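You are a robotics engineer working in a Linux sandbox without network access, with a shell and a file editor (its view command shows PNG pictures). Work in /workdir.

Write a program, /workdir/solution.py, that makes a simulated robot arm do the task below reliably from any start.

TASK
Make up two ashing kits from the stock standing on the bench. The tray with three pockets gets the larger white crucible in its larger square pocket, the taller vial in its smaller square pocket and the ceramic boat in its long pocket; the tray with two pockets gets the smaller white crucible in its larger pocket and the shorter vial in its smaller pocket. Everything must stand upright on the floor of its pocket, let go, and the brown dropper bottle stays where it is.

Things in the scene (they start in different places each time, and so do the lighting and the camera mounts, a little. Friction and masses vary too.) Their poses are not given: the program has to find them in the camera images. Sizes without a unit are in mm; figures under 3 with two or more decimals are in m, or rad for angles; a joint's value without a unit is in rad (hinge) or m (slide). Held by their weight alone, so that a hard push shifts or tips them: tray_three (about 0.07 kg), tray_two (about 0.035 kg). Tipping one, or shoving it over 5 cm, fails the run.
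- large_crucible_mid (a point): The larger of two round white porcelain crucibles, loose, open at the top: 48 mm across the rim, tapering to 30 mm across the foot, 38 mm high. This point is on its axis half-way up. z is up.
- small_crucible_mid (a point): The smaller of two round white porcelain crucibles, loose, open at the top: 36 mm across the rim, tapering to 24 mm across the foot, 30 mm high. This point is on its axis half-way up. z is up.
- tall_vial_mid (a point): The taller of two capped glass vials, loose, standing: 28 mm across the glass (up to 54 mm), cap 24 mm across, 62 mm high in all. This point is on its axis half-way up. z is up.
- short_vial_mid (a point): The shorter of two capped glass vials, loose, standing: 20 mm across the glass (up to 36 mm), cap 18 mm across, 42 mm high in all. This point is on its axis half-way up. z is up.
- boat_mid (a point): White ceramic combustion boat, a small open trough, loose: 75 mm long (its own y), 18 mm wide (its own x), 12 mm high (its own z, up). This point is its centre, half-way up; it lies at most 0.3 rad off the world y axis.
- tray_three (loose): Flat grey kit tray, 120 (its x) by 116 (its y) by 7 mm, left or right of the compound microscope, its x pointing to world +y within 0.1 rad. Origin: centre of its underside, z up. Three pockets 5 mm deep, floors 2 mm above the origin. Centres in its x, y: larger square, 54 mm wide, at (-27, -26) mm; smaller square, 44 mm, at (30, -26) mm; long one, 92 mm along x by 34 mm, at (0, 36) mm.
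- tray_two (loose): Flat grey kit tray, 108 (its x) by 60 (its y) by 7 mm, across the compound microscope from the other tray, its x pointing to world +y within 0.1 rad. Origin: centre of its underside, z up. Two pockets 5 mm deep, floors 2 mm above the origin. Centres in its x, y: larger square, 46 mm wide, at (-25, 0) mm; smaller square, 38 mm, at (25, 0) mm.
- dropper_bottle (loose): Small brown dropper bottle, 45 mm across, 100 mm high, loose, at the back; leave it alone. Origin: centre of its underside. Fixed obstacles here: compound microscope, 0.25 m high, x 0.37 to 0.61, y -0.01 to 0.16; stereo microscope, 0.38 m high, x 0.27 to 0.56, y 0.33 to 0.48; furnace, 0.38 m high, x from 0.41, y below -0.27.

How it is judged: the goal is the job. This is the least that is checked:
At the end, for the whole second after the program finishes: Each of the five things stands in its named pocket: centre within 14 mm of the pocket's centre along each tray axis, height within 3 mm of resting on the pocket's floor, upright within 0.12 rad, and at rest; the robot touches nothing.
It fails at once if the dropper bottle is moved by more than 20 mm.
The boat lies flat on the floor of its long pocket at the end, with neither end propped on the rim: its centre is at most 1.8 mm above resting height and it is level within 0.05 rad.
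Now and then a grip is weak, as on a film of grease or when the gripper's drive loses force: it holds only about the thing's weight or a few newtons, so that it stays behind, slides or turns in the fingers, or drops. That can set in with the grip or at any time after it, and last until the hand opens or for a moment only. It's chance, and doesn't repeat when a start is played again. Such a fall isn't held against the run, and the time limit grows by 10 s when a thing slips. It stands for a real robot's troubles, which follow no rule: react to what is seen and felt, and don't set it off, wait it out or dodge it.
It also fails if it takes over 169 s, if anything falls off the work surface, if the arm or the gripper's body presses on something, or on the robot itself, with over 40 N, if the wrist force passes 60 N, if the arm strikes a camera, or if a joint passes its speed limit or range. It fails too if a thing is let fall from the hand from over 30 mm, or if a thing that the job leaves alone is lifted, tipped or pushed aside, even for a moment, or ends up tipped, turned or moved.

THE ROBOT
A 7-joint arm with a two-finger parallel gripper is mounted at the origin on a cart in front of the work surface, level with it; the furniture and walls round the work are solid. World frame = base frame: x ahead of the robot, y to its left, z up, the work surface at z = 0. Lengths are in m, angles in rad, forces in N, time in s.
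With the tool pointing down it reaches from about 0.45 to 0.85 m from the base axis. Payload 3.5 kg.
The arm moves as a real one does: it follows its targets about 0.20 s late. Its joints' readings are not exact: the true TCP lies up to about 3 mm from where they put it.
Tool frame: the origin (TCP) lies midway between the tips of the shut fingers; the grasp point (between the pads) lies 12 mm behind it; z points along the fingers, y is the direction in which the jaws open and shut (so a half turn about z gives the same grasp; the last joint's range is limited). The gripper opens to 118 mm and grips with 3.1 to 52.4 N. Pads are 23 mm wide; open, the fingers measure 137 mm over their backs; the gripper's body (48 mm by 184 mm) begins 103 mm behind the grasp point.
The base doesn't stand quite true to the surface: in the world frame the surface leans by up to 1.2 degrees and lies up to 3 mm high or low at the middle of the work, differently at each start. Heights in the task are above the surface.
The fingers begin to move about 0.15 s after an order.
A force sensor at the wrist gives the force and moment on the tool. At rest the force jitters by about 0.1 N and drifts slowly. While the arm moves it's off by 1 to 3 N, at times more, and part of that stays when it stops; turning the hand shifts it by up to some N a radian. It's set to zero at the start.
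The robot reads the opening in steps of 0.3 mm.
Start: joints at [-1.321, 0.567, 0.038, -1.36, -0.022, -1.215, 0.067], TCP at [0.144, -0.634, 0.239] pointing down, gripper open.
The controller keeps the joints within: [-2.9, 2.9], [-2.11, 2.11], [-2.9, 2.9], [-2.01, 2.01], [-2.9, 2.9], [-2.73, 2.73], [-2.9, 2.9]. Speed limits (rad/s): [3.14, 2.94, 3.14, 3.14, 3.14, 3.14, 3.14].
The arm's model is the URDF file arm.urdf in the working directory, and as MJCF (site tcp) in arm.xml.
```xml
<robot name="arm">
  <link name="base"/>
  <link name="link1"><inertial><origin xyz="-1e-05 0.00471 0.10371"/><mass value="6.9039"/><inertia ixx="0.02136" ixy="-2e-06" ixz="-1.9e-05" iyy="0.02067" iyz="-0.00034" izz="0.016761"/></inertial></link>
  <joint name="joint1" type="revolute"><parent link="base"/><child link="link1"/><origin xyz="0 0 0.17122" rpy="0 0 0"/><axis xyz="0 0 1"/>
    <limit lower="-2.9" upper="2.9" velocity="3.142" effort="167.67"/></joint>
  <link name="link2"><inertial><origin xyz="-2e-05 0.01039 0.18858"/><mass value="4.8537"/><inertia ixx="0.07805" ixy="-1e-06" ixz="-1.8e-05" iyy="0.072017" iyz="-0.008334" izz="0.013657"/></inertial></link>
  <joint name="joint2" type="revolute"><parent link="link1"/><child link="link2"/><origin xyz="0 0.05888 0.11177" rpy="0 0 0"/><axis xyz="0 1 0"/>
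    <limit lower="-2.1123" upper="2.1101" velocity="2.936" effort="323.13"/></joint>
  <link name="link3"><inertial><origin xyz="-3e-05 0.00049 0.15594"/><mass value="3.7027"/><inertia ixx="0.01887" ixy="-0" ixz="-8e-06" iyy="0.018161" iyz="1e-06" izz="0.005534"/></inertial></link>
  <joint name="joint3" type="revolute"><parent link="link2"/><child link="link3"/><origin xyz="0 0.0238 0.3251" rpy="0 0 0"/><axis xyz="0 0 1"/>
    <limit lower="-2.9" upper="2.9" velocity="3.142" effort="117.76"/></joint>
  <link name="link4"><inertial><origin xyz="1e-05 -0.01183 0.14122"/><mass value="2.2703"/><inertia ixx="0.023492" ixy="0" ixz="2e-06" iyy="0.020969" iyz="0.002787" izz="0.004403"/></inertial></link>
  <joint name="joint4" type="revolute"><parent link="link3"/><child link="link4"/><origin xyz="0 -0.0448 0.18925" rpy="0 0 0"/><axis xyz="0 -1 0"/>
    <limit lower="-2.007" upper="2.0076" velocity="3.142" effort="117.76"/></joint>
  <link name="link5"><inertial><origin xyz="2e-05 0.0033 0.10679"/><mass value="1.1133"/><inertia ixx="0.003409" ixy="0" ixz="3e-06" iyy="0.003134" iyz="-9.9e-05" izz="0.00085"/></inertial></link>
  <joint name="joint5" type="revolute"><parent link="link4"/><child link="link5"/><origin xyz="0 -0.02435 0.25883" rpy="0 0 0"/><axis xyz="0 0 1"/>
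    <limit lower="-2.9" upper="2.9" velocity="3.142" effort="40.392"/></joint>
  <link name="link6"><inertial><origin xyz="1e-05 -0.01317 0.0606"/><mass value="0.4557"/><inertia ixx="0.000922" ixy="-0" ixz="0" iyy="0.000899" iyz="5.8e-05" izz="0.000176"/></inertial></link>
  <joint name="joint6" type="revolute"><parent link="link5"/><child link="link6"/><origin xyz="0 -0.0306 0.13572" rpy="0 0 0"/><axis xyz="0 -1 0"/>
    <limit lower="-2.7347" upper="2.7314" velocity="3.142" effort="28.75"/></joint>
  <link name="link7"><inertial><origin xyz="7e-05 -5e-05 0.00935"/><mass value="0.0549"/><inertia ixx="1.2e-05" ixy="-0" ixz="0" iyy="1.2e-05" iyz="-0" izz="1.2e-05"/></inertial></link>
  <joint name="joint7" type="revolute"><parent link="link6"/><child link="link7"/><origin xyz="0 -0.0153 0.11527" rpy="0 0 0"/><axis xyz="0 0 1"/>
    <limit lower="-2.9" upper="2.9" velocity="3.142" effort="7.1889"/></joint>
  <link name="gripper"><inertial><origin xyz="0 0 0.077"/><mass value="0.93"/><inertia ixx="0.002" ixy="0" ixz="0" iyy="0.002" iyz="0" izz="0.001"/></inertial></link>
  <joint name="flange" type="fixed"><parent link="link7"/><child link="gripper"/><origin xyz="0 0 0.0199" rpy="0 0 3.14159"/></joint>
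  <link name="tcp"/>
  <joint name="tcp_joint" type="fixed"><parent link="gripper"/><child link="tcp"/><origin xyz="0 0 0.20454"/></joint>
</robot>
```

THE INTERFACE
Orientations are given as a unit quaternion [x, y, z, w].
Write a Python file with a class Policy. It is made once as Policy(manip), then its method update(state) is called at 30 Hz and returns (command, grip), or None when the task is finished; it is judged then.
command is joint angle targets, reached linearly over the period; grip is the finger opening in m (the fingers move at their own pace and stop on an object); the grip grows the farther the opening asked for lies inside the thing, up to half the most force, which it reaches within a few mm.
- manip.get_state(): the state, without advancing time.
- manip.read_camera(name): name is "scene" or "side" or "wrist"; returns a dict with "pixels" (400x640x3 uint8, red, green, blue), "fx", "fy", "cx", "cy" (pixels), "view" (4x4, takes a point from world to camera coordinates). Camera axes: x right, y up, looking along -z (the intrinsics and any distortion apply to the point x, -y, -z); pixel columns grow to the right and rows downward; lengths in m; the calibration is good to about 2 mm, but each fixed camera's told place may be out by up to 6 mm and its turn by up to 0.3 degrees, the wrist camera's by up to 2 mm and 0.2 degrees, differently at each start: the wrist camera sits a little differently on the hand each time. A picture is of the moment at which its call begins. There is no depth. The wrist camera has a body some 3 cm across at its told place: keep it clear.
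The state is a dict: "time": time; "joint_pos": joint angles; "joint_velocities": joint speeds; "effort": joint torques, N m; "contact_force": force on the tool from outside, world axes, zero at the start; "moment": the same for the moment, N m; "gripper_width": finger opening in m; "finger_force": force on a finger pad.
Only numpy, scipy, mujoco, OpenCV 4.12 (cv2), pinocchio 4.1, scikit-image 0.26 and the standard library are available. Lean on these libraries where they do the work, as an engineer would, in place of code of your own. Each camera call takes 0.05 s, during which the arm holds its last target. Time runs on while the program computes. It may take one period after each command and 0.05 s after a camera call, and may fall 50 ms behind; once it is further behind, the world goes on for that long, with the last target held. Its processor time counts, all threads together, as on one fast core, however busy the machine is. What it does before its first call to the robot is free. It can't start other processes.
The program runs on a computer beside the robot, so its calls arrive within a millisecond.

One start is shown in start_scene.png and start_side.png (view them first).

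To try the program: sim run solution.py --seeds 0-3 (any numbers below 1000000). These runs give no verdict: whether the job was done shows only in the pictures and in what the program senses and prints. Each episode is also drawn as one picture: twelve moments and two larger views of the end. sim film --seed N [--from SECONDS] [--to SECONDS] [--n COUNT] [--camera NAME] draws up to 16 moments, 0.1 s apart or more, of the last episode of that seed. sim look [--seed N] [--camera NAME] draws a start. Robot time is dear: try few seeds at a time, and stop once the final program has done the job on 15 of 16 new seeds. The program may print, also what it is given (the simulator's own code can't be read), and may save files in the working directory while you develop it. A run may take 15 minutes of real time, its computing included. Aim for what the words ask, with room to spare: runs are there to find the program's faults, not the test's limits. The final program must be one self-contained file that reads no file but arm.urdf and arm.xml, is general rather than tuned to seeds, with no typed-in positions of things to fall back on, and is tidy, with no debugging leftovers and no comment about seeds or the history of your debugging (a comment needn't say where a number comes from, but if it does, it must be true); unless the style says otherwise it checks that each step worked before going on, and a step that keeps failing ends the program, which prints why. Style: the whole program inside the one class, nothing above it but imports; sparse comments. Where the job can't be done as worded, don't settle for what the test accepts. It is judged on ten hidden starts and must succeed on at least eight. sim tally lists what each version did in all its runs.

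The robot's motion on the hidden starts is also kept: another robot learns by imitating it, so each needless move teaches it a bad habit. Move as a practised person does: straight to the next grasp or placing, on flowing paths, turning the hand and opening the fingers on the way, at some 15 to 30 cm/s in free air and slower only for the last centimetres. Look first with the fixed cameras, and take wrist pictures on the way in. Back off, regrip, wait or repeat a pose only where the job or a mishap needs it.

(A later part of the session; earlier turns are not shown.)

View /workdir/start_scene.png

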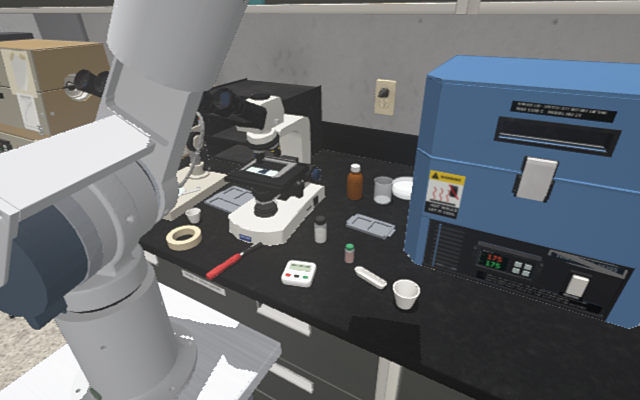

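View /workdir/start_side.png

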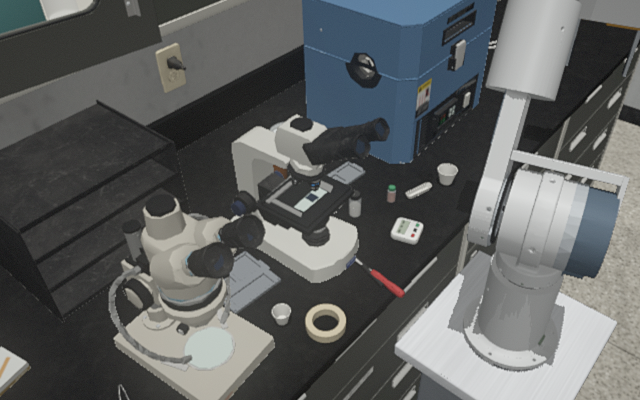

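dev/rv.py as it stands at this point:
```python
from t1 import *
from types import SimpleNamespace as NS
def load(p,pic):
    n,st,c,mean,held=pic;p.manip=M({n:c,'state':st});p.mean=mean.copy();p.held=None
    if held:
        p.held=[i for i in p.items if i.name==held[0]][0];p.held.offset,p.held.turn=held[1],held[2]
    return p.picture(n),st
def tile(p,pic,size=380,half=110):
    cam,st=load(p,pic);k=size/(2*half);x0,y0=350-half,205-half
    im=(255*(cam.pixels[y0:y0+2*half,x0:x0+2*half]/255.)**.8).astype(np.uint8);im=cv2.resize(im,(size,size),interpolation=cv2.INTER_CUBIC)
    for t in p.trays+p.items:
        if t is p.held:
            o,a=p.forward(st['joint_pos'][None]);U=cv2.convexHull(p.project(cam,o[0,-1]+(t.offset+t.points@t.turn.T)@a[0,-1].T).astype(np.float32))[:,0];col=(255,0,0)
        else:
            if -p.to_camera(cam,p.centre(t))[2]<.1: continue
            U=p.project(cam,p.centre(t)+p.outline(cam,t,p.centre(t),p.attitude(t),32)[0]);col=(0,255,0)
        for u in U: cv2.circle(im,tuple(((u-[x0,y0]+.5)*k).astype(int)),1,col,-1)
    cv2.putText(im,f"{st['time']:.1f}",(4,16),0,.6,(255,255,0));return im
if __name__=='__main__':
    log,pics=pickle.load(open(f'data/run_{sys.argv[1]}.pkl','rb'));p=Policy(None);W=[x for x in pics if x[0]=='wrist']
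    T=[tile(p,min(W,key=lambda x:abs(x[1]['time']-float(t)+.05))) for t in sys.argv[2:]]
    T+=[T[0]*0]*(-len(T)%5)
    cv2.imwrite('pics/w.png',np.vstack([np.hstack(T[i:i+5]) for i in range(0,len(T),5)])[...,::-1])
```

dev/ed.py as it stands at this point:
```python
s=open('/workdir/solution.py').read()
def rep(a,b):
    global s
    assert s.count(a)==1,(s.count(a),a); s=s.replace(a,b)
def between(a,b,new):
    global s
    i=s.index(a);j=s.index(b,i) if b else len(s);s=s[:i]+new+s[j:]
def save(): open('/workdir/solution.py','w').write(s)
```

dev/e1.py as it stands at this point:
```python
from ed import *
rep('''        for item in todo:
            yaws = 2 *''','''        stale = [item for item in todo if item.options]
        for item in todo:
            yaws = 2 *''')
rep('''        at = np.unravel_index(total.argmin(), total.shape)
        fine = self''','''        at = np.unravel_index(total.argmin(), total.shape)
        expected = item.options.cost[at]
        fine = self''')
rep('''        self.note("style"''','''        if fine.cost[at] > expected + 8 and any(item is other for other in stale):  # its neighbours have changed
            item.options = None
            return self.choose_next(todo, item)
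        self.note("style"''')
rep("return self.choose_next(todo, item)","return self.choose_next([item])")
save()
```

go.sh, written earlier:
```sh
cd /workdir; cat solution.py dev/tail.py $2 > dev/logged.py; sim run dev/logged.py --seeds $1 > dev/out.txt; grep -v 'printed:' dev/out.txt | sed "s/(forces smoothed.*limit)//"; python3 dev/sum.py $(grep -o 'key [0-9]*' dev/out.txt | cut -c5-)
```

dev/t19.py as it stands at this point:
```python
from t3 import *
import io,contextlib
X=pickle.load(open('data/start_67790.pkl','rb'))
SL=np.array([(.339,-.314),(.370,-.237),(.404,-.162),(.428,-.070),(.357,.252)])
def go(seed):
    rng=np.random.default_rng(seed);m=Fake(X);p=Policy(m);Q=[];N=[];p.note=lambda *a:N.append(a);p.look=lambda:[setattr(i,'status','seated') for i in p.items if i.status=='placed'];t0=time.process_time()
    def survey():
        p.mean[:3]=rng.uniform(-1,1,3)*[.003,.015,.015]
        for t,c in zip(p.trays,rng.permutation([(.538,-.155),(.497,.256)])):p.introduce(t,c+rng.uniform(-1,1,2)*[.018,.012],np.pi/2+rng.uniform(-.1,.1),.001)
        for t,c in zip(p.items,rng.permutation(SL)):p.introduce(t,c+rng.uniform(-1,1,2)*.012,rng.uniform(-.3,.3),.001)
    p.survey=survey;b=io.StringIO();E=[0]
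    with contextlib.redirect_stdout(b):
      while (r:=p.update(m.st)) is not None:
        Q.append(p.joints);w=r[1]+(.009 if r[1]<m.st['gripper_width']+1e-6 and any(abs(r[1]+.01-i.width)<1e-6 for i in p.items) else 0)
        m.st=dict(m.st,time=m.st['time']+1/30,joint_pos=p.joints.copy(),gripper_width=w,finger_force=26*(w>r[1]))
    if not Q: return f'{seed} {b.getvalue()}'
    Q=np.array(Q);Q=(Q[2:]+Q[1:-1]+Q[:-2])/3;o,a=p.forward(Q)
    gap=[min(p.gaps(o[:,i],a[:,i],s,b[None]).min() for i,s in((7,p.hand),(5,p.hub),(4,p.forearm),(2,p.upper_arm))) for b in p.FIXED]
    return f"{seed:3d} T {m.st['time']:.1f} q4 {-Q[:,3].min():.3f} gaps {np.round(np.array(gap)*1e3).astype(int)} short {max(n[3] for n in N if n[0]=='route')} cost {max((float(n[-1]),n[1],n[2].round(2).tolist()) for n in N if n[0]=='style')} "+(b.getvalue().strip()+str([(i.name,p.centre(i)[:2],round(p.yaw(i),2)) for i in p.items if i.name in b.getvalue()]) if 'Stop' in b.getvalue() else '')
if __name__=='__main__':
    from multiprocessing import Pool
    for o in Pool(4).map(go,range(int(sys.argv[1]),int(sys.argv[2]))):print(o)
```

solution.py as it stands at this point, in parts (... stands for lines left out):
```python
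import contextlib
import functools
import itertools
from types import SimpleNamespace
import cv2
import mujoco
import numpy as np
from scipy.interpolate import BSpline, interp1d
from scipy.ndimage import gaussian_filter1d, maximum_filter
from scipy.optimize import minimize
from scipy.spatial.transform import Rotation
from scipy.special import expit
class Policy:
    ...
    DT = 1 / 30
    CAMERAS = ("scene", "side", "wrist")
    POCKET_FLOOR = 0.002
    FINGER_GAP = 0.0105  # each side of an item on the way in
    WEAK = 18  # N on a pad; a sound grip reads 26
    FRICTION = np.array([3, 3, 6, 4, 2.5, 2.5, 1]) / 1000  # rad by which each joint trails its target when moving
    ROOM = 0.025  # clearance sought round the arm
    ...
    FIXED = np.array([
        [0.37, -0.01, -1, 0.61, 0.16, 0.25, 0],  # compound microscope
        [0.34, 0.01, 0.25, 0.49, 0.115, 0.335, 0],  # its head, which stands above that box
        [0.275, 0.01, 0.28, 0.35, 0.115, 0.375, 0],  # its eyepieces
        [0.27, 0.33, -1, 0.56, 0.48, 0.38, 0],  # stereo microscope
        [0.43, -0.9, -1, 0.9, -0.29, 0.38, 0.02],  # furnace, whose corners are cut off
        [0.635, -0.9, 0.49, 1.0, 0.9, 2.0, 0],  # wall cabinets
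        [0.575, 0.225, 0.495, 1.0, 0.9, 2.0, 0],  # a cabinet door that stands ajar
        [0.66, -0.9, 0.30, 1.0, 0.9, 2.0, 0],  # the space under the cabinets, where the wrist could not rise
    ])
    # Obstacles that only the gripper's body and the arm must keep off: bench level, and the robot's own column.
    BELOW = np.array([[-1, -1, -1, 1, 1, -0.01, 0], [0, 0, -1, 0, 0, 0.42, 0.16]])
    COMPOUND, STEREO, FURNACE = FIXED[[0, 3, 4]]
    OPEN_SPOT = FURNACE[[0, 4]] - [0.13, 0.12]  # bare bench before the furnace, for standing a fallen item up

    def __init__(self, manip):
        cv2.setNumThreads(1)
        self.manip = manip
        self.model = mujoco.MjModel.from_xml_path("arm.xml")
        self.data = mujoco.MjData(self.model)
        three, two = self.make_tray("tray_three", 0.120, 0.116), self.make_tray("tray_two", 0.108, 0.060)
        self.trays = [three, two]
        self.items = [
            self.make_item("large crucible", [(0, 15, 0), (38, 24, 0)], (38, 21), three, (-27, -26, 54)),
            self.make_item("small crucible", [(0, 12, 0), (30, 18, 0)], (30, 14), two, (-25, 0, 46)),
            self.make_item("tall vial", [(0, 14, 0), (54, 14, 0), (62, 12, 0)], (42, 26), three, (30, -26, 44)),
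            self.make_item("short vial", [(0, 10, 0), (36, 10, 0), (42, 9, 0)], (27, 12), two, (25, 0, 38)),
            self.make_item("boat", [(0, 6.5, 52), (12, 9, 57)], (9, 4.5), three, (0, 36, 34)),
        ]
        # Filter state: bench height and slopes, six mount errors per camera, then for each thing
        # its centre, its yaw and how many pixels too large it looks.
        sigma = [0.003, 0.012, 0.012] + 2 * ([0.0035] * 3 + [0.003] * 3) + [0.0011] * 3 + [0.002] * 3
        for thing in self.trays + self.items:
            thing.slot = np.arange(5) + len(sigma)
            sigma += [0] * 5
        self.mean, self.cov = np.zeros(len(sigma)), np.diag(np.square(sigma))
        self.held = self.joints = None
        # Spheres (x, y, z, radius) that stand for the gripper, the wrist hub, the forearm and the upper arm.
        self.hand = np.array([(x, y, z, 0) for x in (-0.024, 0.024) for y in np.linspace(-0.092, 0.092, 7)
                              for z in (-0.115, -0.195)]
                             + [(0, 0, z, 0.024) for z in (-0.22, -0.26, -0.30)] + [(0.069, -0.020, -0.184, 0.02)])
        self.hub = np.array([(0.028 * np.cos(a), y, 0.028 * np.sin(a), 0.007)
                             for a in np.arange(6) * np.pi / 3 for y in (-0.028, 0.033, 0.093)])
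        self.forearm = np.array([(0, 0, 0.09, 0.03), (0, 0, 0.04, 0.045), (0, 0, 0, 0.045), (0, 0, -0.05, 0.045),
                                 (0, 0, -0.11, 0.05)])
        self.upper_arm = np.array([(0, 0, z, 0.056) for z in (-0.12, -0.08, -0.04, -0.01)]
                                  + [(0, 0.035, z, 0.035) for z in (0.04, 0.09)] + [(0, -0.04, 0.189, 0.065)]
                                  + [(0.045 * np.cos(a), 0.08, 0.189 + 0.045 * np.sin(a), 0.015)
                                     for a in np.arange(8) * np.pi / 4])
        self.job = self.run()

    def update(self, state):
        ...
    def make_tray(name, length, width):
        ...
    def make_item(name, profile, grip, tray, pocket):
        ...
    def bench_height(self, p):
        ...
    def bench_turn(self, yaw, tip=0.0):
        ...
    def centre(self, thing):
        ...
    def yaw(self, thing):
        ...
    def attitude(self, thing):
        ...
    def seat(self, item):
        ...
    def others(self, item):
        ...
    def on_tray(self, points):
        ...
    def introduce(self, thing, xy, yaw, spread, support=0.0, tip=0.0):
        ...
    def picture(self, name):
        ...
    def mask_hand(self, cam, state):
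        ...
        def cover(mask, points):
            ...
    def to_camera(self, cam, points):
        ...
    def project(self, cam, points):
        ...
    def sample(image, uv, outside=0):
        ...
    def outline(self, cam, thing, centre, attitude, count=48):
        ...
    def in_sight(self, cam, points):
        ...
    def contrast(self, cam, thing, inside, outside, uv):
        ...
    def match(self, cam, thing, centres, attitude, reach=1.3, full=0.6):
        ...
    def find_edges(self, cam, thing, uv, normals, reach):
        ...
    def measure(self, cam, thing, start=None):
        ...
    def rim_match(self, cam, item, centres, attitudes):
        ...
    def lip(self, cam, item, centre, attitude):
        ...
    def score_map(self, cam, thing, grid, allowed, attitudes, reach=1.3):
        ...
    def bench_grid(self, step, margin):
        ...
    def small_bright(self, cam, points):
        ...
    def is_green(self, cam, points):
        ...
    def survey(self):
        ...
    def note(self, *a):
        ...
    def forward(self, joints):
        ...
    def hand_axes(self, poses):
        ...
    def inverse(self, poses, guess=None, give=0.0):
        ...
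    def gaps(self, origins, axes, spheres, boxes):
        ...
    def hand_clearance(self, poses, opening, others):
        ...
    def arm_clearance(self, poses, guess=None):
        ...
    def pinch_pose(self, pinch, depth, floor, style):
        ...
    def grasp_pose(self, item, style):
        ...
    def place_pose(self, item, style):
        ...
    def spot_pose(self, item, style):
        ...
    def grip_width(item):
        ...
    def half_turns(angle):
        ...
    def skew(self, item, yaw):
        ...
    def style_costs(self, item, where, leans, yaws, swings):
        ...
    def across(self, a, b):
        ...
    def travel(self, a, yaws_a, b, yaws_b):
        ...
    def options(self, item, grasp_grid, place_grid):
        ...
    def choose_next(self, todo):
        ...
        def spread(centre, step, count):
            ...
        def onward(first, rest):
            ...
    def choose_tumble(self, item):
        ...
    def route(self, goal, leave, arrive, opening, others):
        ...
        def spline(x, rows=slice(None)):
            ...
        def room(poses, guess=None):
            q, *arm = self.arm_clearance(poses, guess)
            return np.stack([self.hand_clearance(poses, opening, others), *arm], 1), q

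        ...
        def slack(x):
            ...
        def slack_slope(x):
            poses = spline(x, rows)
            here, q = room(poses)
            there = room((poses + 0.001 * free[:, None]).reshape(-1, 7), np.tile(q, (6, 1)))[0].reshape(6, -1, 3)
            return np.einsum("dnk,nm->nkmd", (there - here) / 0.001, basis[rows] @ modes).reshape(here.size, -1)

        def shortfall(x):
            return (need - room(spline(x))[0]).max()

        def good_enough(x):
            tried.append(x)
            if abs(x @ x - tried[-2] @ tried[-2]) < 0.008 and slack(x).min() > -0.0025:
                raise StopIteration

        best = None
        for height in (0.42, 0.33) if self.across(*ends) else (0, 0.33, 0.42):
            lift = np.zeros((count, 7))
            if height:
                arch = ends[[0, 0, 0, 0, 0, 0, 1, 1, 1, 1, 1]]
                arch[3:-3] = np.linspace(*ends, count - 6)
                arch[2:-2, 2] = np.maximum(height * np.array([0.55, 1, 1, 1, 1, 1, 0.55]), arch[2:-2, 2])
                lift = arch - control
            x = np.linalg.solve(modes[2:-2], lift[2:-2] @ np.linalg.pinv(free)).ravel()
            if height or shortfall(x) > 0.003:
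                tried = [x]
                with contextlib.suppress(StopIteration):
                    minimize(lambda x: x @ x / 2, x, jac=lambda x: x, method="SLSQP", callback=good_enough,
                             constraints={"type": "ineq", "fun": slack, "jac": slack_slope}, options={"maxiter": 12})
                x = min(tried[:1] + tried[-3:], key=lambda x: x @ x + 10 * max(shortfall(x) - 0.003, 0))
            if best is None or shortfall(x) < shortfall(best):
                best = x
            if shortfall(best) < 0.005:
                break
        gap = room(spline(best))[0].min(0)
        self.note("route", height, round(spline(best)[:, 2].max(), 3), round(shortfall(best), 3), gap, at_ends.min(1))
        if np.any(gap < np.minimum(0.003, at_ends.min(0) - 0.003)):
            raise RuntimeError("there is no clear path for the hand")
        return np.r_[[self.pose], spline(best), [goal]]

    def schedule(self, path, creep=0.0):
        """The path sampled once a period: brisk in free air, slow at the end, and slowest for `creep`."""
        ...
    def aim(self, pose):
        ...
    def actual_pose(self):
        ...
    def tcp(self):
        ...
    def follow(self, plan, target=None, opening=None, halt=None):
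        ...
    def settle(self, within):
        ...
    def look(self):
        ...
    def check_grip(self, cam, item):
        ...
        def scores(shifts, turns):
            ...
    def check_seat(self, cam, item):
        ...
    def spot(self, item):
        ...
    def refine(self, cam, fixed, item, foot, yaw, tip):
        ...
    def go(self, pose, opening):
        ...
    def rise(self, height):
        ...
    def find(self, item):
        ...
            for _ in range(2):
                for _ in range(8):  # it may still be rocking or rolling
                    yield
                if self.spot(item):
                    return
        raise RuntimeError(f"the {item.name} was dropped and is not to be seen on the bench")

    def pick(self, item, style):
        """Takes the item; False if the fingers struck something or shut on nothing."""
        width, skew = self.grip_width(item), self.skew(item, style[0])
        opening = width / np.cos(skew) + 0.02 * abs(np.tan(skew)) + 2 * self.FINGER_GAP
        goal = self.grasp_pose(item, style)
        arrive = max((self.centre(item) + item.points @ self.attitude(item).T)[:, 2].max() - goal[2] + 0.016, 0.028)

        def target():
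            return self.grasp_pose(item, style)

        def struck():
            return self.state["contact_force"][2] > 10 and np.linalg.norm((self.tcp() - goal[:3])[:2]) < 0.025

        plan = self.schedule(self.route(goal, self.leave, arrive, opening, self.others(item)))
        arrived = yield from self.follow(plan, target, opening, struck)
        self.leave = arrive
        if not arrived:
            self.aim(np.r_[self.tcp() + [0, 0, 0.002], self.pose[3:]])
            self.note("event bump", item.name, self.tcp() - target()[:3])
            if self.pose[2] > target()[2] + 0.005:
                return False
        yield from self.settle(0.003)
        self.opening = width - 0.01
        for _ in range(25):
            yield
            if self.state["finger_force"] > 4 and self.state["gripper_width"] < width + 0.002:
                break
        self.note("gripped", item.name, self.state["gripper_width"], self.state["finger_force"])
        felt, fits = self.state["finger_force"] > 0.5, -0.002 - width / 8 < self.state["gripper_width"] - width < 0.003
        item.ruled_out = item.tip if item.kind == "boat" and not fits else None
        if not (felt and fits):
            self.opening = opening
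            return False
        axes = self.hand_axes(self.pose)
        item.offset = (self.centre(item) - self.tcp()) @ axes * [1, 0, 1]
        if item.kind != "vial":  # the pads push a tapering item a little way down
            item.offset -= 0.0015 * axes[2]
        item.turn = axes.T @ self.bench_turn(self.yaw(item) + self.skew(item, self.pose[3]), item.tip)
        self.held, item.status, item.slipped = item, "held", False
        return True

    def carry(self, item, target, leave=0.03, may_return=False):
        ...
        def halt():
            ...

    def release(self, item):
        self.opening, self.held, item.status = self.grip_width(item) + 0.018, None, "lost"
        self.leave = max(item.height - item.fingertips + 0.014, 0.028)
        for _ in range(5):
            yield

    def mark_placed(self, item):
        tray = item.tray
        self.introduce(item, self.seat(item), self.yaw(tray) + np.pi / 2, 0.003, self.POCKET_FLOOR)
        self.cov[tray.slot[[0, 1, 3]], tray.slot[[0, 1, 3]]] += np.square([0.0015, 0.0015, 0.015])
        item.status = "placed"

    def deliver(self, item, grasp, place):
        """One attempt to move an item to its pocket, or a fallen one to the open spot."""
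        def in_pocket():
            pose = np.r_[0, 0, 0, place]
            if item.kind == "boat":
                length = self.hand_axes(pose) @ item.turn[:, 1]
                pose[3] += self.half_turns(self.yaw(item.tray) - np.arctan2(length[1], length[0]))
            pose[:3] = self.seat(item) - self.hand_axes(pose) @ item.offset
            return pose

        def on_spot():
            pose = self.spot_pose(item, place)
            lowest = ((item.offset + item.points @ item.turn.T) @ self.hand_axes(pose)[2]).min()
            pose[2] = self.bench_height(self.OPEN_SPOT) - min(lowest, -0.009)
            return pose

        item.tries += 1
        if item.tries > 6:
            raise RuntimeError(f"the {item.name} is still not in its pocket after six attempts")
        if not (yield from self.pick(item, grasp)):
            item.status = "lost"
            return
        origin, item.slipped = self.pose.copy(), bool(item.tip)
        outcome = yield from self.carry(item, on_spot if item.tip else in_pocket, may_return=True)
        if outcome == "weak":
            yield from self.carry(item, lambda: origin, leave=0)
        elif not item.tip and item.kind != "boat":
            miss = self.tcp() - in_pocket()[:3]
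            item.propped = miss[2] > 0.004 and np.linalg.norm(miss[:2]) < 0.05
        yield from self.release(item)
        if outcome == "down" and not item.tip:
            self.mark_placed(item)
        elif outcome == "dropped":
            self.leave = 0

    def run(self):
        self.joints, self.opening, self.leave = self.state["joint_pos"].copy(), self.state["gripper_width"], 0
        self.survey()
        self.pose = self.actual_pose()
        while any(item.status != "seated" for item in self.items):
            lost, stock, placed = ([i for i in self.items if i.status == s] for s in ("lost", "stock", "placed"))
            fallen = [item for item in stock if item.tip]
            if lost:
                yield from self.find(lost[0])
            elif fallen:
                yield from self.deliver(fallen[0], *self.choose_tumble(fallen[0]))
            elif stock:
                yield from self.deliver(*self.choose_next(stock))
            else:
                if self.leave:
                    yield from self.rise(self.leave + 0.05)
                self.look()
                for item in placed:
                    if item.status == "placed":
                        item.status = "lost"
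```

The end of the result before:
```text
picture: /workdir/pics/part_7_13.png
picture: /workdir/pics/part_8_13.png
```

```bash
cd /workdir && export OMP_NUM_THREADS=1; cat > dev/t20.py <<'E'
from rv import *
T=[]
for k in (49635,55990,3561,97925,80142,85060,92035,68458):
    log,pics=pickle.load(open(f'data/run_{k}.pkl','rb'));p=Policy(None);best=None
    for pic in pics:
        if pic[0]!='wrist':continue
        cam,st=load(p,pic);G=np.stack(np.meshgrid(np.arange(.8,.5,-.00075),np.arange(.03,-.3,-.00075),[0.],indexing='ij'),-1)[:,:,0];G[...,2]=p.bench_height(G)
        uv=p.project(cam,G);v=(p.sample(cam.hidden,uv[::10,::10],1)==0).mean()-np.linalg.norm(cam.eye[:2]-[.56,-.14])
        if best is None or v>best[0]:best=v,p.sample(cam.pixels,uv)
    im=(255*(best[1]/255.)**.6).astype(np.uint8)
    for x in (.6,.62,.64):im[int((.8-x)/.00075),::3]=(255,0,0)
    T.append(im)
cv2.imwrite('pics/w.png',np.vstack([np.hstack(T[:4]),np.hstack(T[4:])])[...,::-1])
E
python3 dev/t20.py
```

View /workdir/pics/w.png

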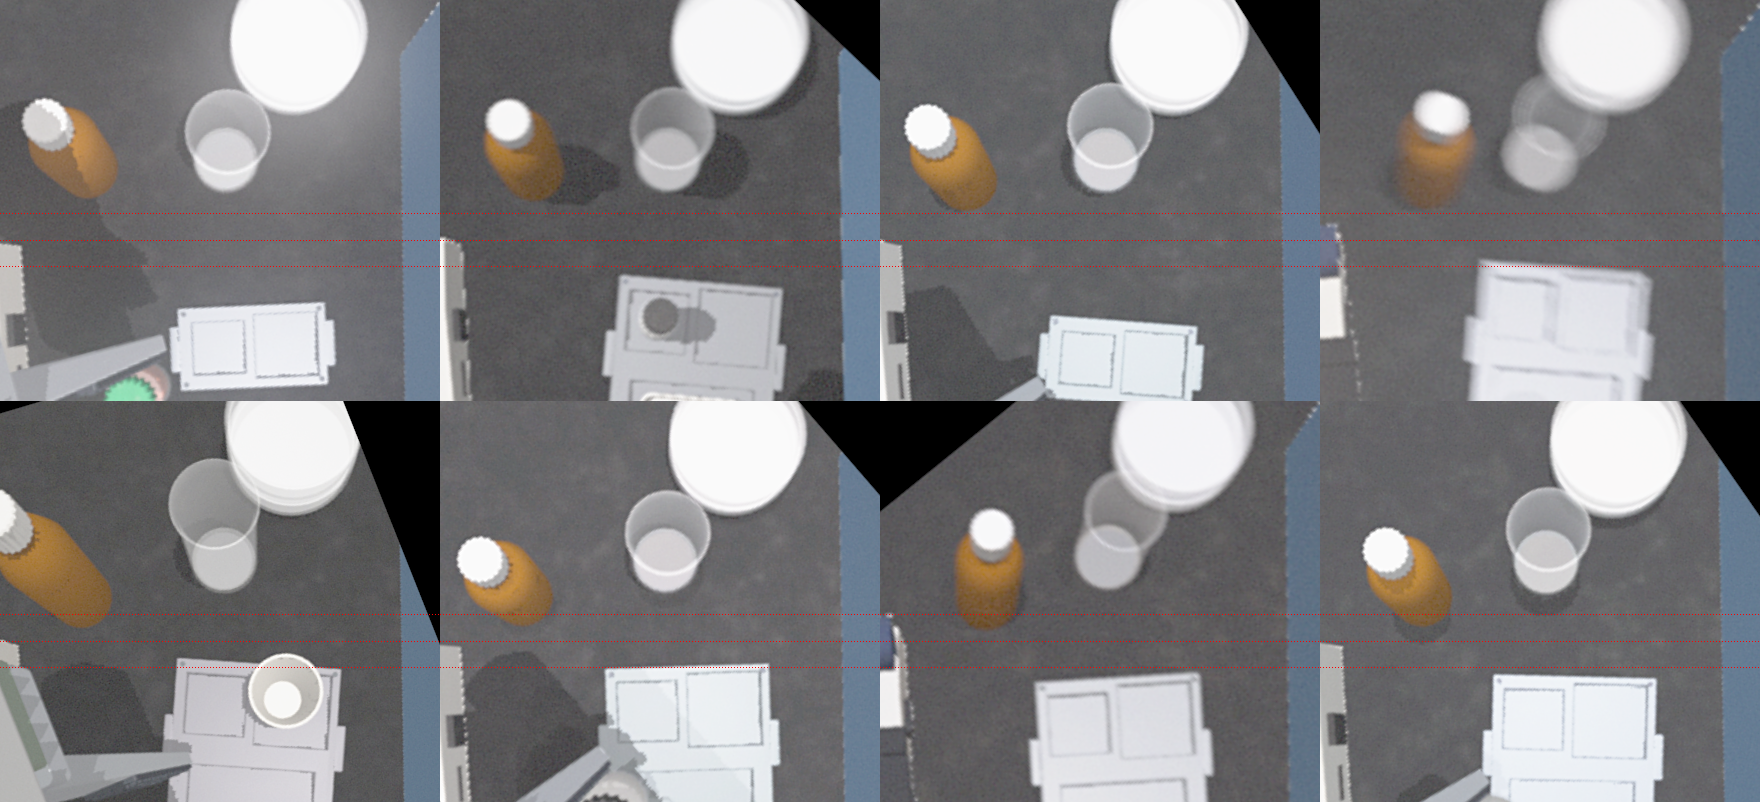

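```bash
cd /workdir && export OMP_NUM_THREADS=1; cat > dev/e1.py <<'E'
from ed import *
rep('''    ])
    # Obstacles that''','''        [0.64, -0.9, -1, 1.0, 0.9, 0.10, 0],  # the back of the bench, with its bottles and glassware
    ])
    # Obstacles that''')
rep('''            return np.stack([self.hand_clearance(poses, opening, others), *arm], 1), q
''','''            floor = poses[:, 2] - self.bench_height(poses) - 0.015 - (self.held.fingertips if self.held else 0)
            return np.stack([self.hand_clearance(poses, opening, others), floor, *arm], 1), q
''')
rep("reshape(6, -1, 3)","reshape(6, -1, 4)")
between('''        best = None
        for height in''','''        gap = room(spline(best))''','''        def arch(height, pull):
            """A first guess that goes over at `height`, drawn toward the front of the bench by `pull`."""
            if not height:
                return np.zeros(6 * (count - 4))
            shape = np.r_[ends[:1], np.linspace(*ends, count - 6), ends[1:]]
            shape[:, 2] = np.maximum(height * np.array([0.55, 1, 1, 1, 1, 1, 0.55]), shape[:, 2])
            shape[:, 0] -= pull * np.maximum(shape[:, 0] - 0.45, 0)
            return np.linalg.solve(modes[2:-2], (shape - control[2:-2]) @ np.linalg.pinv(free)).ravel()

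        best = None
        for height, pull in [(0, 0)] * (not self.across(*ends)) + [(0.42, 0.6), (0.34, 0.3), (0.42, 0), (0.46, 1)]:
            x = arch(height, pull)
            if height or shortfall(x) > 0.003:
                tried = [x]
                with contextlib.suppress(StopIteration):
                    minimize(lambda x: x @ x / 2, x, jac=lambda x: x, method="SLSQP", callback=good_enough,
                             constraints={"type": "ineq", "fun": slack, "jac": slack_slope}, options={"maxiter": 12})
                x = min(tried[:1] + tried[-3:], key=lambda x: x @ x + 10 * max(shortfall(x) - 0.003, 0))
            if best is None or shortfall(x) < shortfall(best):
                best = x
            if shortfall(best) < 0.006:
                break
''')
rep('''self.note("route", height,''','''self.note("route", (height, pull),''')
save()
E
python3 dev/e1.py; python3 - <<'E'
s=open('/workdir/dev/t19.py').read()
s=s.replace("p.look=lambda:[setattr(i,'status','seated') for","p.look=lambda:[setattr(i,'status','stock' if rng.random()<RE and i.tries<2 else 'seated') for").replace("def go(","RE=float(sys.argv[3]) if len(sys.argv)>3 else 0\ndef go(")
s=s.replace("T {m.st['time']:.1f} q4","T {m.st['time']:.1f} cpu {time.process_time()-t0:.1f} retry {sum(n[1] not in((0,0),(.42,.6)) for n in N if n[0]=='route')} q4")
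open('/workdir/dev/t19.py','w').write(s)
E
python3 dev/t19.py 0 200 0.25 > /tmp/mc.txt; grep -c Stop /tmp/mc.txt; sed 's/[][(),]/ /g' /tmp/mc.txt | awk '{m=99;for(i=11;i<=19;i++)if($i<m&&i!=18)m=$i; c+=$5;r+=$7; if(m<3||$21>0.006||/Stop/)print} END{print c/NR,r/NR}'
```

```text
0
 18 T 36.6 cpu 4.6 retry 1 q4 1.986 gaps  17 28 29 19  0 30 22 28 21  short 0.004 cost  32.0  'boat'   -1.85  -0.24  0.0  -0.79   
 35 T 48.0 cpu 6.1 retry 0 q4 1.992 gaps  17 29  2 19  0 47 23 22 21  short 0.004 cost  45.6  'boat'   -0.57  -0.2  0.0  -0.95   
 36 T 47.1 cpu 8.4 retry 1 q4 1.990 gaps  19 20 20 18 10 42 26  7 31  short 0.015 cost  39.1  'boat'   0.71  -0.24  0.0  -0.81   
 37 T 38.7 cpu 4.4 retry 0 q4 1.993 gaps  14 18 30 19  0 42 49 23 32  short 0.004 cost  22.9  'boat'   -1.75  -0.22  0.0  -0.79   
 58 T 45.6 cpu 6.1 retry 0 q4 1.992 gaps  16 18 10  0 13 23 26 20 35  short 0.004 cost  19.1  'short vial'   -1.88  -0.28  0.0  -1.2   
 63 T 41.0 cpu 4.9 retry 0 q4 1.993 gaps  16 46 -4 17  6 28 24 31 30  short 0.005 cost  31.7  'boat'   -1.6  -0.15  0.0  -1.03   
 64 T 56.0 cpu 7.2 retry 0 q4 1.992 gaps  -1 22 12 18  0 25 21 23 22  short 0.004 cost  47.7  'boat'   -1.62  -0.28  0.0  -1.03   
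 81 T 50.1 cpu 6.3 retry 0 q4 1.994 gaps  17 40 -5 21  3 25 20 27 24  short 0.005 cost  39.2  'boat'   -0.64  -0.22  0.0  -0.95   
 86 T 51.2 cpu 6.1 retry 0 q4 1.995 gaps  15 34 -6 17  4 26 25 28 25  short 0.003 cost  59.7  'boat'   -0.35  -0.2  0.0  -0.95   
 97 T 39.8 cpu 5.6 retry 0 q4 1.993 gaps  21 27  0 19  0 26 32 26 29  short 0.003 cost  43.5  'boat'   -0.52  -0.13  0.0  -0.95   
106 T 46.2 cpu 8.7 retry 1 q4 1.981 gaps  17 24 33 21 22 23 19 32 25  short 0.007 cost  12.1  'tall vial'   -1.8  -0.35  0.0  -1.11   
109 T 45.0 cpu 5.8 retry 0 q4 1.991 gaps   7 23 37 16  2 47 19 31 26  short 0.005 cost  38.5  'boat'   -1.82  -0.28  0.0  -0.79   
155 T 48.5 cpu 9.2 retry 2 q4 1.988 gaps  17 12 19 15 13 24 14 21 22  short 0.007 cost  34.7  'boat'   0.7  -0.24  0.0  -0.28   
158 T 39.1 cpu 5.3 retry 0 q4 1.990 gaps  17 43 37 21  0 51 24 23 31  short 0.003 cost  23.0  'boat'   -1.58  -0.04  0.0  -0.65   
198 T 43.1 cpu 5.5 retry 1 q4 1.989 gaps  19 31 38 21  7 26 26 18 32  short 0.007 cost  14.1  'boat'   1.55  0.04  0.0  -0.65   
6.013 0.405
```

```bash
cd /workdir && export OMP_NUM_THREADS=1; cat > dev/e1.py <<'E'
from ed import *
between('''    def pick(self''','''    def mark_placed''','''    def reach(self, item, style):
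        """Brings the open fingers round the item; False if they struck something on the way down."""
        skew = self.skew(item, style[0])
        opening = self.grip_width(item) / np.cos(skew) + 0.02 * abs(np.tan(skew)) + 2 * self.FINGER_GAP
        goal = self.grasp_pose(item, style)
        top = (self.centre(item) + item.points @ self.attitude(item).T)[:, 2].max()
        arrive = max(top - goal[2] + 0.016, 0.028)

        def target():
            return self.grasp_pose(item, style)

        def struck():
            return self.state["contact_force"][2] > 10 and np.linalg.norm((self.tcp() - goal[:3])[:2]) < 0.025

        plan = self.schedule(self.route(goal, self.leave, arrive, opening, self.others(item)))
        arrived = yield from self.follow(plan, target, opening, struck)
        self.leave = arrive
        if not arrived:
            self.aim(np.r_[self.tcp() + [0, 0, 0.002], self.pose[3:]])
            self.note("event bump", item.name, self.tcp() - target()[:3])
        return self.pose[2] < target()[2] + 0.005

    def grip(self, item):
        """Shuts the fingers; False unless they meet something as wide as the item."""
        yield from self.settle(0.003)
        width, opened = self.grip_width(item), self.opening
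        self.opening = width - 0.01
        for _ in range(25):
            yield
            if self.state["finger_force"] > 4 and self.state["gripper_width"] < width + 0.002:
                break
        self.note("gripped", item.name, self.state["gripper_width"], self.state["finger_force"])
        fits = -0.002 - width / 8 < self.state["gripper_width"] - width < 0.003
        item.ruled_out = item.tip if item.kind == "boat" and not fits else None
        if not fits or self.state["finger_force"] < 0.5:
            self.opening = opened
            return False
        axes = self.hand_axes(self.pose)
        item.offset = (self.centre(item) - self.tcp()) @ axes * [1, 0, 1]
        if item.kind != "vial":  # the pads push a tapering item a little way down
            item.offset -= 0.0015 * axes[2]
        item.turn = axes.T @ self.bench_turn(self.yaw(item) + self.skew(item, self.pose[3]), item.tip)
        self.held, item.status, item.slipped = item, "held", bool(item.tip)
        return True

    def carry(self, item, plan, target, may_return=False):
        """Takes the held item along the plan to target(), stopping when it touches down.

        Returns "down", "dropped", or "weak" if the grip fails while the item is still over its old place."""
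        start, width, pushes, grips, outcome = self.tcp(), self.state["gripper_width"], [], [], "down"

        def halt():
            nonlocal outcome
            pushes.append(self.state["contact_force"][2])
            grips.append(self.state["finger_force"])
            tcp, gap, goal = self.tcp(), self.state["gripper_width"], target()[:3]
            item.slipped |= grips[-1] < self.WEAK and len(grips) > 2 or gap < width - 0.003
            weak = len(grips) > 5 and max(grips[-4:]) < self.WEAK
            if max(grips[-2:]) < 0.5 and gap < width - 0.005:
                outcome = "dropped"
            elif weak and may_return and np.linalg.norm((tcp - start)[:2]) < 0.01:
                outcome = "weak"
            near = np.linalg.norm(tcp - goal) < 0.035 and len(pushes) > 5
            touch = pushes[-1] - np.median(pushes[-10:]) > (3 if tcp[2] < goal[2] + 0.01 else 5)
            return outcome != "down" or near and touch

        done = yield from self.follow(plan, target, None, halt)
        self.note("placed", item.name, done, self.tcp() - target()[:3], self.state["gripper_width"], self.state["finger_force"])
        if item.slipped or outcome != "down": self.note("event", outcome, item.slipped, self.tcp())
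        if outcome == "down":
            # Eases the press, and keeps fingertips that hold the boat low from catching on the pocket's edge.
            height = self.tcp()[2]
            height += 0.001 + np.clip(target()[2] - height, 0, 0.003) * (item.kind == "boat")
            self.aim(np.r_[self.pose[:2], height, self.pose[3:]])
        return outcome

    def put_back(self, item, origin):
        """Checks the lift and lowers the item straight to where it was taken from."""
        self.aim(self.actual_pose() * [1, 1, 1, 0, 0, 0, 0] + origin * [0, 0, 0, 1, 1, 1, 1])
        return (yield from self.carry(item, self.schedule(np.array([self.pose, origin])), lambda: origin))

    def release(self, item):
        self.opening, self.held, item.status = self.grip_width(item) + 0.018, None, "lost"
        self.leave = max(item.height - item.fingertips + 0.014, 0.028)
        for _ in range(5):
            yield

''')
rep("self.aim(self.actual_pose() * [1, 1, 1, 0, 0, 0, 0] + origin * [0, 0, 0, 1, 1, 1, 1])","self.aim(np.r_[self.tcp(), origin[3:]])")
rep('"""Checks the lift and lowers','"""Stops the lift and lowers')
between('''        item.tries += 1''','''    def run(self''','''        item.tries += 1
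        if item.tries > 6:
            raise RuntimeError(f"the {item.name} is still not in its pocket after six attempts")
        target = on_spot if item.tip else in_pocket
        if not (yield from self.reach(item, grasp)):
            item.status = "lost"
            return
        origin = self.pose.copy()
        for regrips_left in (2, 1, 0):
            if not (yield from self.grip(item)):
                item.status = "lost"
                return
            path = self.route(target(), 0.03, 0.028, self.grip_width(item), self.others(item))
            plan = self.schedule(np.r_[path, [path[-1] - [0, 0, 0.007, 0, 0, 0, 0]]], 0.008)
            outcome = yield from self.carry(item, plan, target, regrips_left > 0)
            if outcome != "weak":
                break
            if (yield from self.put_back(item, origin)) == "dropped":
                break
            yield from self.release(item)
            self.aim(origin)
            for _ in range(3):
                yield
        miss = self.tcp() - target()[:3]
        item.propped = item.kind != "boat" and not item.tip and miss[2] > 0.004 and np.linalg.norm(miss[:2]) < 0.05
        yield from self.release(item)
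        if outcome != "down":
            self.leave = 0
        elif not item.tip:
            self.mark_placed(item)

''')
save()
E
python3 dev/e1.py; python3 dev/t19.py 0 8 0.25; cat > dev/skew.py <<'E'

Logged = Policy
class Policy(Logged):
    def check_seat(s, cam, item):
        if item.name == 'small crucible' and item.tries == 1 and s.tap.key == 49635: item.propped = True
        return super().check_seat(cam, item)
E
bash dev/go.sh 13,14,16,17 dev/skew.py
```

```text
  0 T 38.2 cpu 3.4 retry 0 q4 1.984 gaps [19 24 20 20 14 34 22 22 30] short 0.004 cost (15.6, 'short vial', [-1.88, -0.3, 0.0, -1.12]) 
  1 T 49.9 cpu 5.0 retry 1 q4 1.985 gaps [22 29 49 16  9 28 19 27 23] short 0.006 cost (18.0, 'large crucible', [1.65, 0.0, 0.0, -0.57]) 
  2 T 44.3 cpu 4.5 retry 0 q4 1.987 gaps [18 15 22 17 17 51 21 20 35] short 0.004 cost (15.7, 'small crucible', [-1.57, -0.02, 0.0, -1.03]) 
  3 T 50.5 cpu 4.6 retry 0 q4 1.989 gaps [16 24 30 18  4 25 23 30 23] short 0.003 cost (24.7, 'boat', [-1.71, -0.24, 0.0, -0.87]) 
  4 T 41.7 cpu 3.5 retry 1 q4 1.980 gaps [10 25 33 18 21 26 19 32 28] short 0.005 cost (24.7, 'large crucible', [0.31, -0.26, 0.0, -0.81]) 
  5 T 46.8 cpu 4.1 retry 0 q4 1.986 gaps [20 23 33 17 18 55 24 41 35] short 0.002 cost (10.3, 'tall vial', [1.57, -0.35, 0.0, -0.49]) 
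  6 T 43.4 cpu 4.5 retry 0 q4 1.990 gaps [19 14 12 21 11 38 26 24 32] short 0.004 cost (33.7, 'boat', [0.65, -0.26, 0.0, -0.49]) 
  7 T 43.0 cpu 4.9 retry 1 q4 1.980 gaps [19 36 39 10 24 39 15 27 25] short 0.003 cost (15.3, 'tall vial', [1.34, -0.24, 0.0, -0.49]) 
seed 13: ran (31.46 s, 0.74 s of it while the program computed)
  peaks : {'wrist_N': 11.77, 'joint_speed': 0.55}
    key 29600
seed 14: ran (60.5 s, 3.45 s of it while the program computed)
  peaks : {'wrist_N': 18.68, 'joint_speed': 0.55}
    key 49635
seed 16: ran (36.69 s, 0.99 s of it while the program computed)
  peaks : {'wrist_N': 15.66, 'joint_speed': 0.54}
    key 31102
seed 17: ran (34.93 s, 1.42 s of it while the program computed)
  peaks : {'wrist_N': 13.48, 'joint_speed': 0.54}
    key 56970
seed 13 drawn, picture: /workdir/pics/film_47_13.png
seed 14 drawn, picture: /workdir/pics/film_47_14.png
seed 16 drawn, picture: /workdir/pics/film_47_16.png
seed 17 drawn, picture: /workdir/pics/film_47_17.png
4 run
== 29600
  7.00 placed large crucible False [ 0.0001 -0.0002 -0.0013] | F 12 pickF 6 minff 26.2 dw 0.0 1.0/1.0 1.0/1.0 1.0/1.0 0.89/0.89 0.97/0.97 0.91/0.91
 11.67 placed tall vial False [ 0.0008 -0.0007  0.0008] | F 11 pickF 3 minff 26.2 dw 0.0 0.4/0.65(0.008,-0.06) 0.4/0.62(0.006,-0.06) 0.42/0.65(0.002,-0.12)
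 15.40 event skew -0.04 0.0 0.99
 16.78 placed boat False [ 0.     -0.     -0.0002] | F 13 pickF 5 minff 25.5 dw 0.0 1.0/1.0 0.97/0.97
 24.26 placed short vial False [-0.0001 -0.0001 -0.0004] | F 11 pickF 2 minff 26.2 dw 0.0 0.89/0.89 0.86/0.88 0.88/0.88 0.82/0.87 0.78/0.9 0.85/0.9 0.74/0.91 0.75/0.88
 28.79 placed small crucible False [ 0.     -0.0001  0.0004] | F 10 pickF 3 minff 26.2 dw 0.0 1.0/1.0 1.0/1.0 1.0/1.0
   seats large crucible: n1 first0.88 min0.88 [0. 0.] tall vial: n1 first0.79 min0.79 [ 0.7 -2.4] boat: n1 first0.9 min0.9 [0. 1.] short vial: n1 first0.79 min0.79 [0. 0.] small crucible: n1 first0.68 min0.68 [ 0.  -1.1]
== 49635
  8.07 placed large crucible False [ 0.0001 -0.0001  0.0003] | F 7 pickF 5 minff 26.2 dw 0.0 1.0/1.0 0.83/0.83 0.92/0.92 0.75/0.78 0.55/0.55 0.55/0.55 0.17/0.24 0.96/0.96
 15.91 event skew 0.02 0.001 0.71
 16.88 placed boat False [ 0.0001  0.0001 -0.0005] | F 10 pickF 5 minff 26.2 dw 0.0 1.0/1.0 1.0/1.0 1.0/1.0 0.69/0.7 0.82/0.82 0.5/0.5 0.79/0.79 0.71/0.71
 24.01 placed short vial False [ 0.     -0.0002 -0.0009] | F 12 pickF 6 minff 26.2 dw 0.0 0.97/0.97 0.8/0.9 0.83/0.91 0.89/0.89 0.91/0.91 0.95/0.95 0.97/0.97 0.97/0.97
 26.98 placed small crucible False [-0.1752 -0.0579 -0.0009] | F 2 pickF 2 minff 1.7 dw 0.6 
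 26.98 event weak True [ 0.3657 -0.2447  0.0224]
 27.09 placed small crucible False [-0.0037 -0.0006  0.0136] | F 2 pickF 2 minff 0.0 dw 5.0 1.0/1.0
 27.09 event dropped True [ 0.3636 -0.2448  0.0333]
 28.87 event found small crucible 0.93 [ 0.353 -0.237  0.017] 2.782 0.0 1.373
 28.87 event found small crucible 0.505 [ 0.53  -0.206  0.023] 2.977 0.005 1.373
 28.87 event found small crucible 0.473 [ 0.525 -0.206  0.023] 0.225 0.005 1.373
 28.87 event found small crucible 0.387 [ 0.351 -0.239  0.017] 0.0 0.0 3.142
 28.97 event tumble small crucible 13.971716570937026 [-3.2071 -0.1     0.     -0.9   ] [ 0.8    -1.3534  0.      0.    ] 0
 37.64 placed small crucible False [-0.0002  0.      0.0011] | F 6 pickF 1 minff 26.1 dw 0.0 
 37.64 event down True [ 0.3053 -0.4044  0.0339]
 40.37 event found small crucible 0.922 [ 0.291 -0.406  0.019] 0.0 0.0 0
 40.37 event found small crucible 0.358 [ 0.518 -0.136  0.023] 4.892 0.005 1.373
 40.37 event found small crucible 0.356 [ 0.291 -0.408  0.019] 1.212 0.0 1.373
 40.37 event found small crucible 0.335 [ 0.287 -0.115  0.016] 5.236 0.0 1.373
 45.90 placed small crucible False [ 0.0001 -0.0002 -0.0009] | F 12 pickF 4 minff 26.2 dw 0.0 1.0/1.0 1.0/1.0 1.0/1.0 1.0/1.0 0.97/0.97 1.0/1.0
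 54.18 placed tall vial False [0.     0.0009 0.0036] | F 19 pickF 1 minff 3.4 dw 0.3 0.82/0.84 0.8/0.84 0.76/0.83 0.74/0.77 0.77/0.8 0.81/0.87 0.86/0.98 0.87/0.9
 54.18 event down True [0.5192 0.2875 0.0343]
   seats large crucible: n1 first0.79 min0.79 [0. 0.] boat: n1 first0.81 min0.81 [-1.  -0.1] short vial: n1 first0.92 min0.92 [ 0.  -0.9] small crucible: n1 first0.91 min0.91 [0. 0.] tall vial: n1 first0.99 min0.99 [-1.8  2.3]
== 31102
  8.78 placed tall vial False [ 0.0002  0.0004 -0.0034] | F 9 pickF 7 minff 26.2 dw 0.0 0.93/0.93 0.9/0.9 0.89/0.89 0.96/0.96 0.88/0.88 0.93/0.93 0.91/0.91 0.96/0.96
 13.97 placed large crucible False [ 0.0001 -0.0002  0.    ] | F 9 pickF 4 minff 26.2 dw 0.0 1.0/1.0 0.94/0.94 0.99/0.99
 21.86 placed small crucible False [ 0.0001 -0.0001 -0.002 ] | F 8 pickF 6 minff 26.2 dw 0.0 1.0/1.0 1.0/1.0 0.99/0.99 0.92/0.92 0.92/0.92
 26.66 placed short vial False [ 0.0001 -0.0001 -0.0011] | F 12 pickF 2 minff 26.2 dw 0.0 0.99/0.99 0.99/0.99 0.98/0.98
 30.59 event skew 0.06 0.001 0.92
 31.01 event skew -0.04 -0.001 1.0
 31.88 event skew -0.02 0.0 0.72
 32.33 event skew 0.04 0.001 0.76
 33.19 event skew -0.02 -0.001 0.91
 34.02 placed boat False [ 0.0002 -0.0002  0.0005] | F 16 pickF 3 minff 26.2 dw 0.0 1.0/1.0 0.94/0.94 1.0/1.0 1.0/1.0 0.77/0.77 0.78/0.78 0.65/0.65 0.91/0.91
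   seats tall vial: n1 first0.95 min0.95 [0. 0.] large crucible: n1 first0.84 min0.84 [ 0.  -1.2] small crucible: n1 first0.71 min0.71 [ 0.1 -1.1] short vial: n1 first0.93 min0.93 [ 0.1 -0.9] boat: n1 first0.83 min0.83 [ 0. -1.]
== 56970
  8.57 placed short vial False [ 0.      0.     -0.0027] | F 12 pickF 7 minff 26.2 dw 0.0 0.92/0.92 0.95/0.95 0.91/0.91 0.88/0.88 0.87/0.87 0.85/0.85 0.78/0.78 0.78/0.78
 13.03 placed small crucible False [-0.0001 -0.0001  0.001 ] | F 11 pickF 4 minff 26.2 dw 0.0 1.0/1.0 1.0/1.0
 19.60 placed boat False [ 0.0001 -0.     -0.0007] | F 14 pickF 4 minff 26.2 dw 0.0 1.0/1.0 0.87/0.87
 24.43 placed tall vial False [ 0.0001 -0.0001 -0.0001] | F 11 pickF 5 minff 26.2 dw 0.0 0.56/0.72 0.53/0.66 0.82/0.85
 32.18 placed large crucible False [ 0.      0.     -0.0012] | F 10 pickF 4 minff 26.2 dw 0.0 1.0/1.0 0.97/0.97 0.99/0.99 0.98/0.98 0.83/0.83 0.97/0.97
   seats short vial: n1 first0.69 min0.69 [0. 0.] small crucible: n1 first0.96 min0.96 [ 0.  -1.1] boat: n1 first0.91 min0.91 [0. 0.] tall vial: n1 first0.98 min0.98 [-0.7  2.4] large crucible: n1 first0.62 min0.62 [0. 0.]
```

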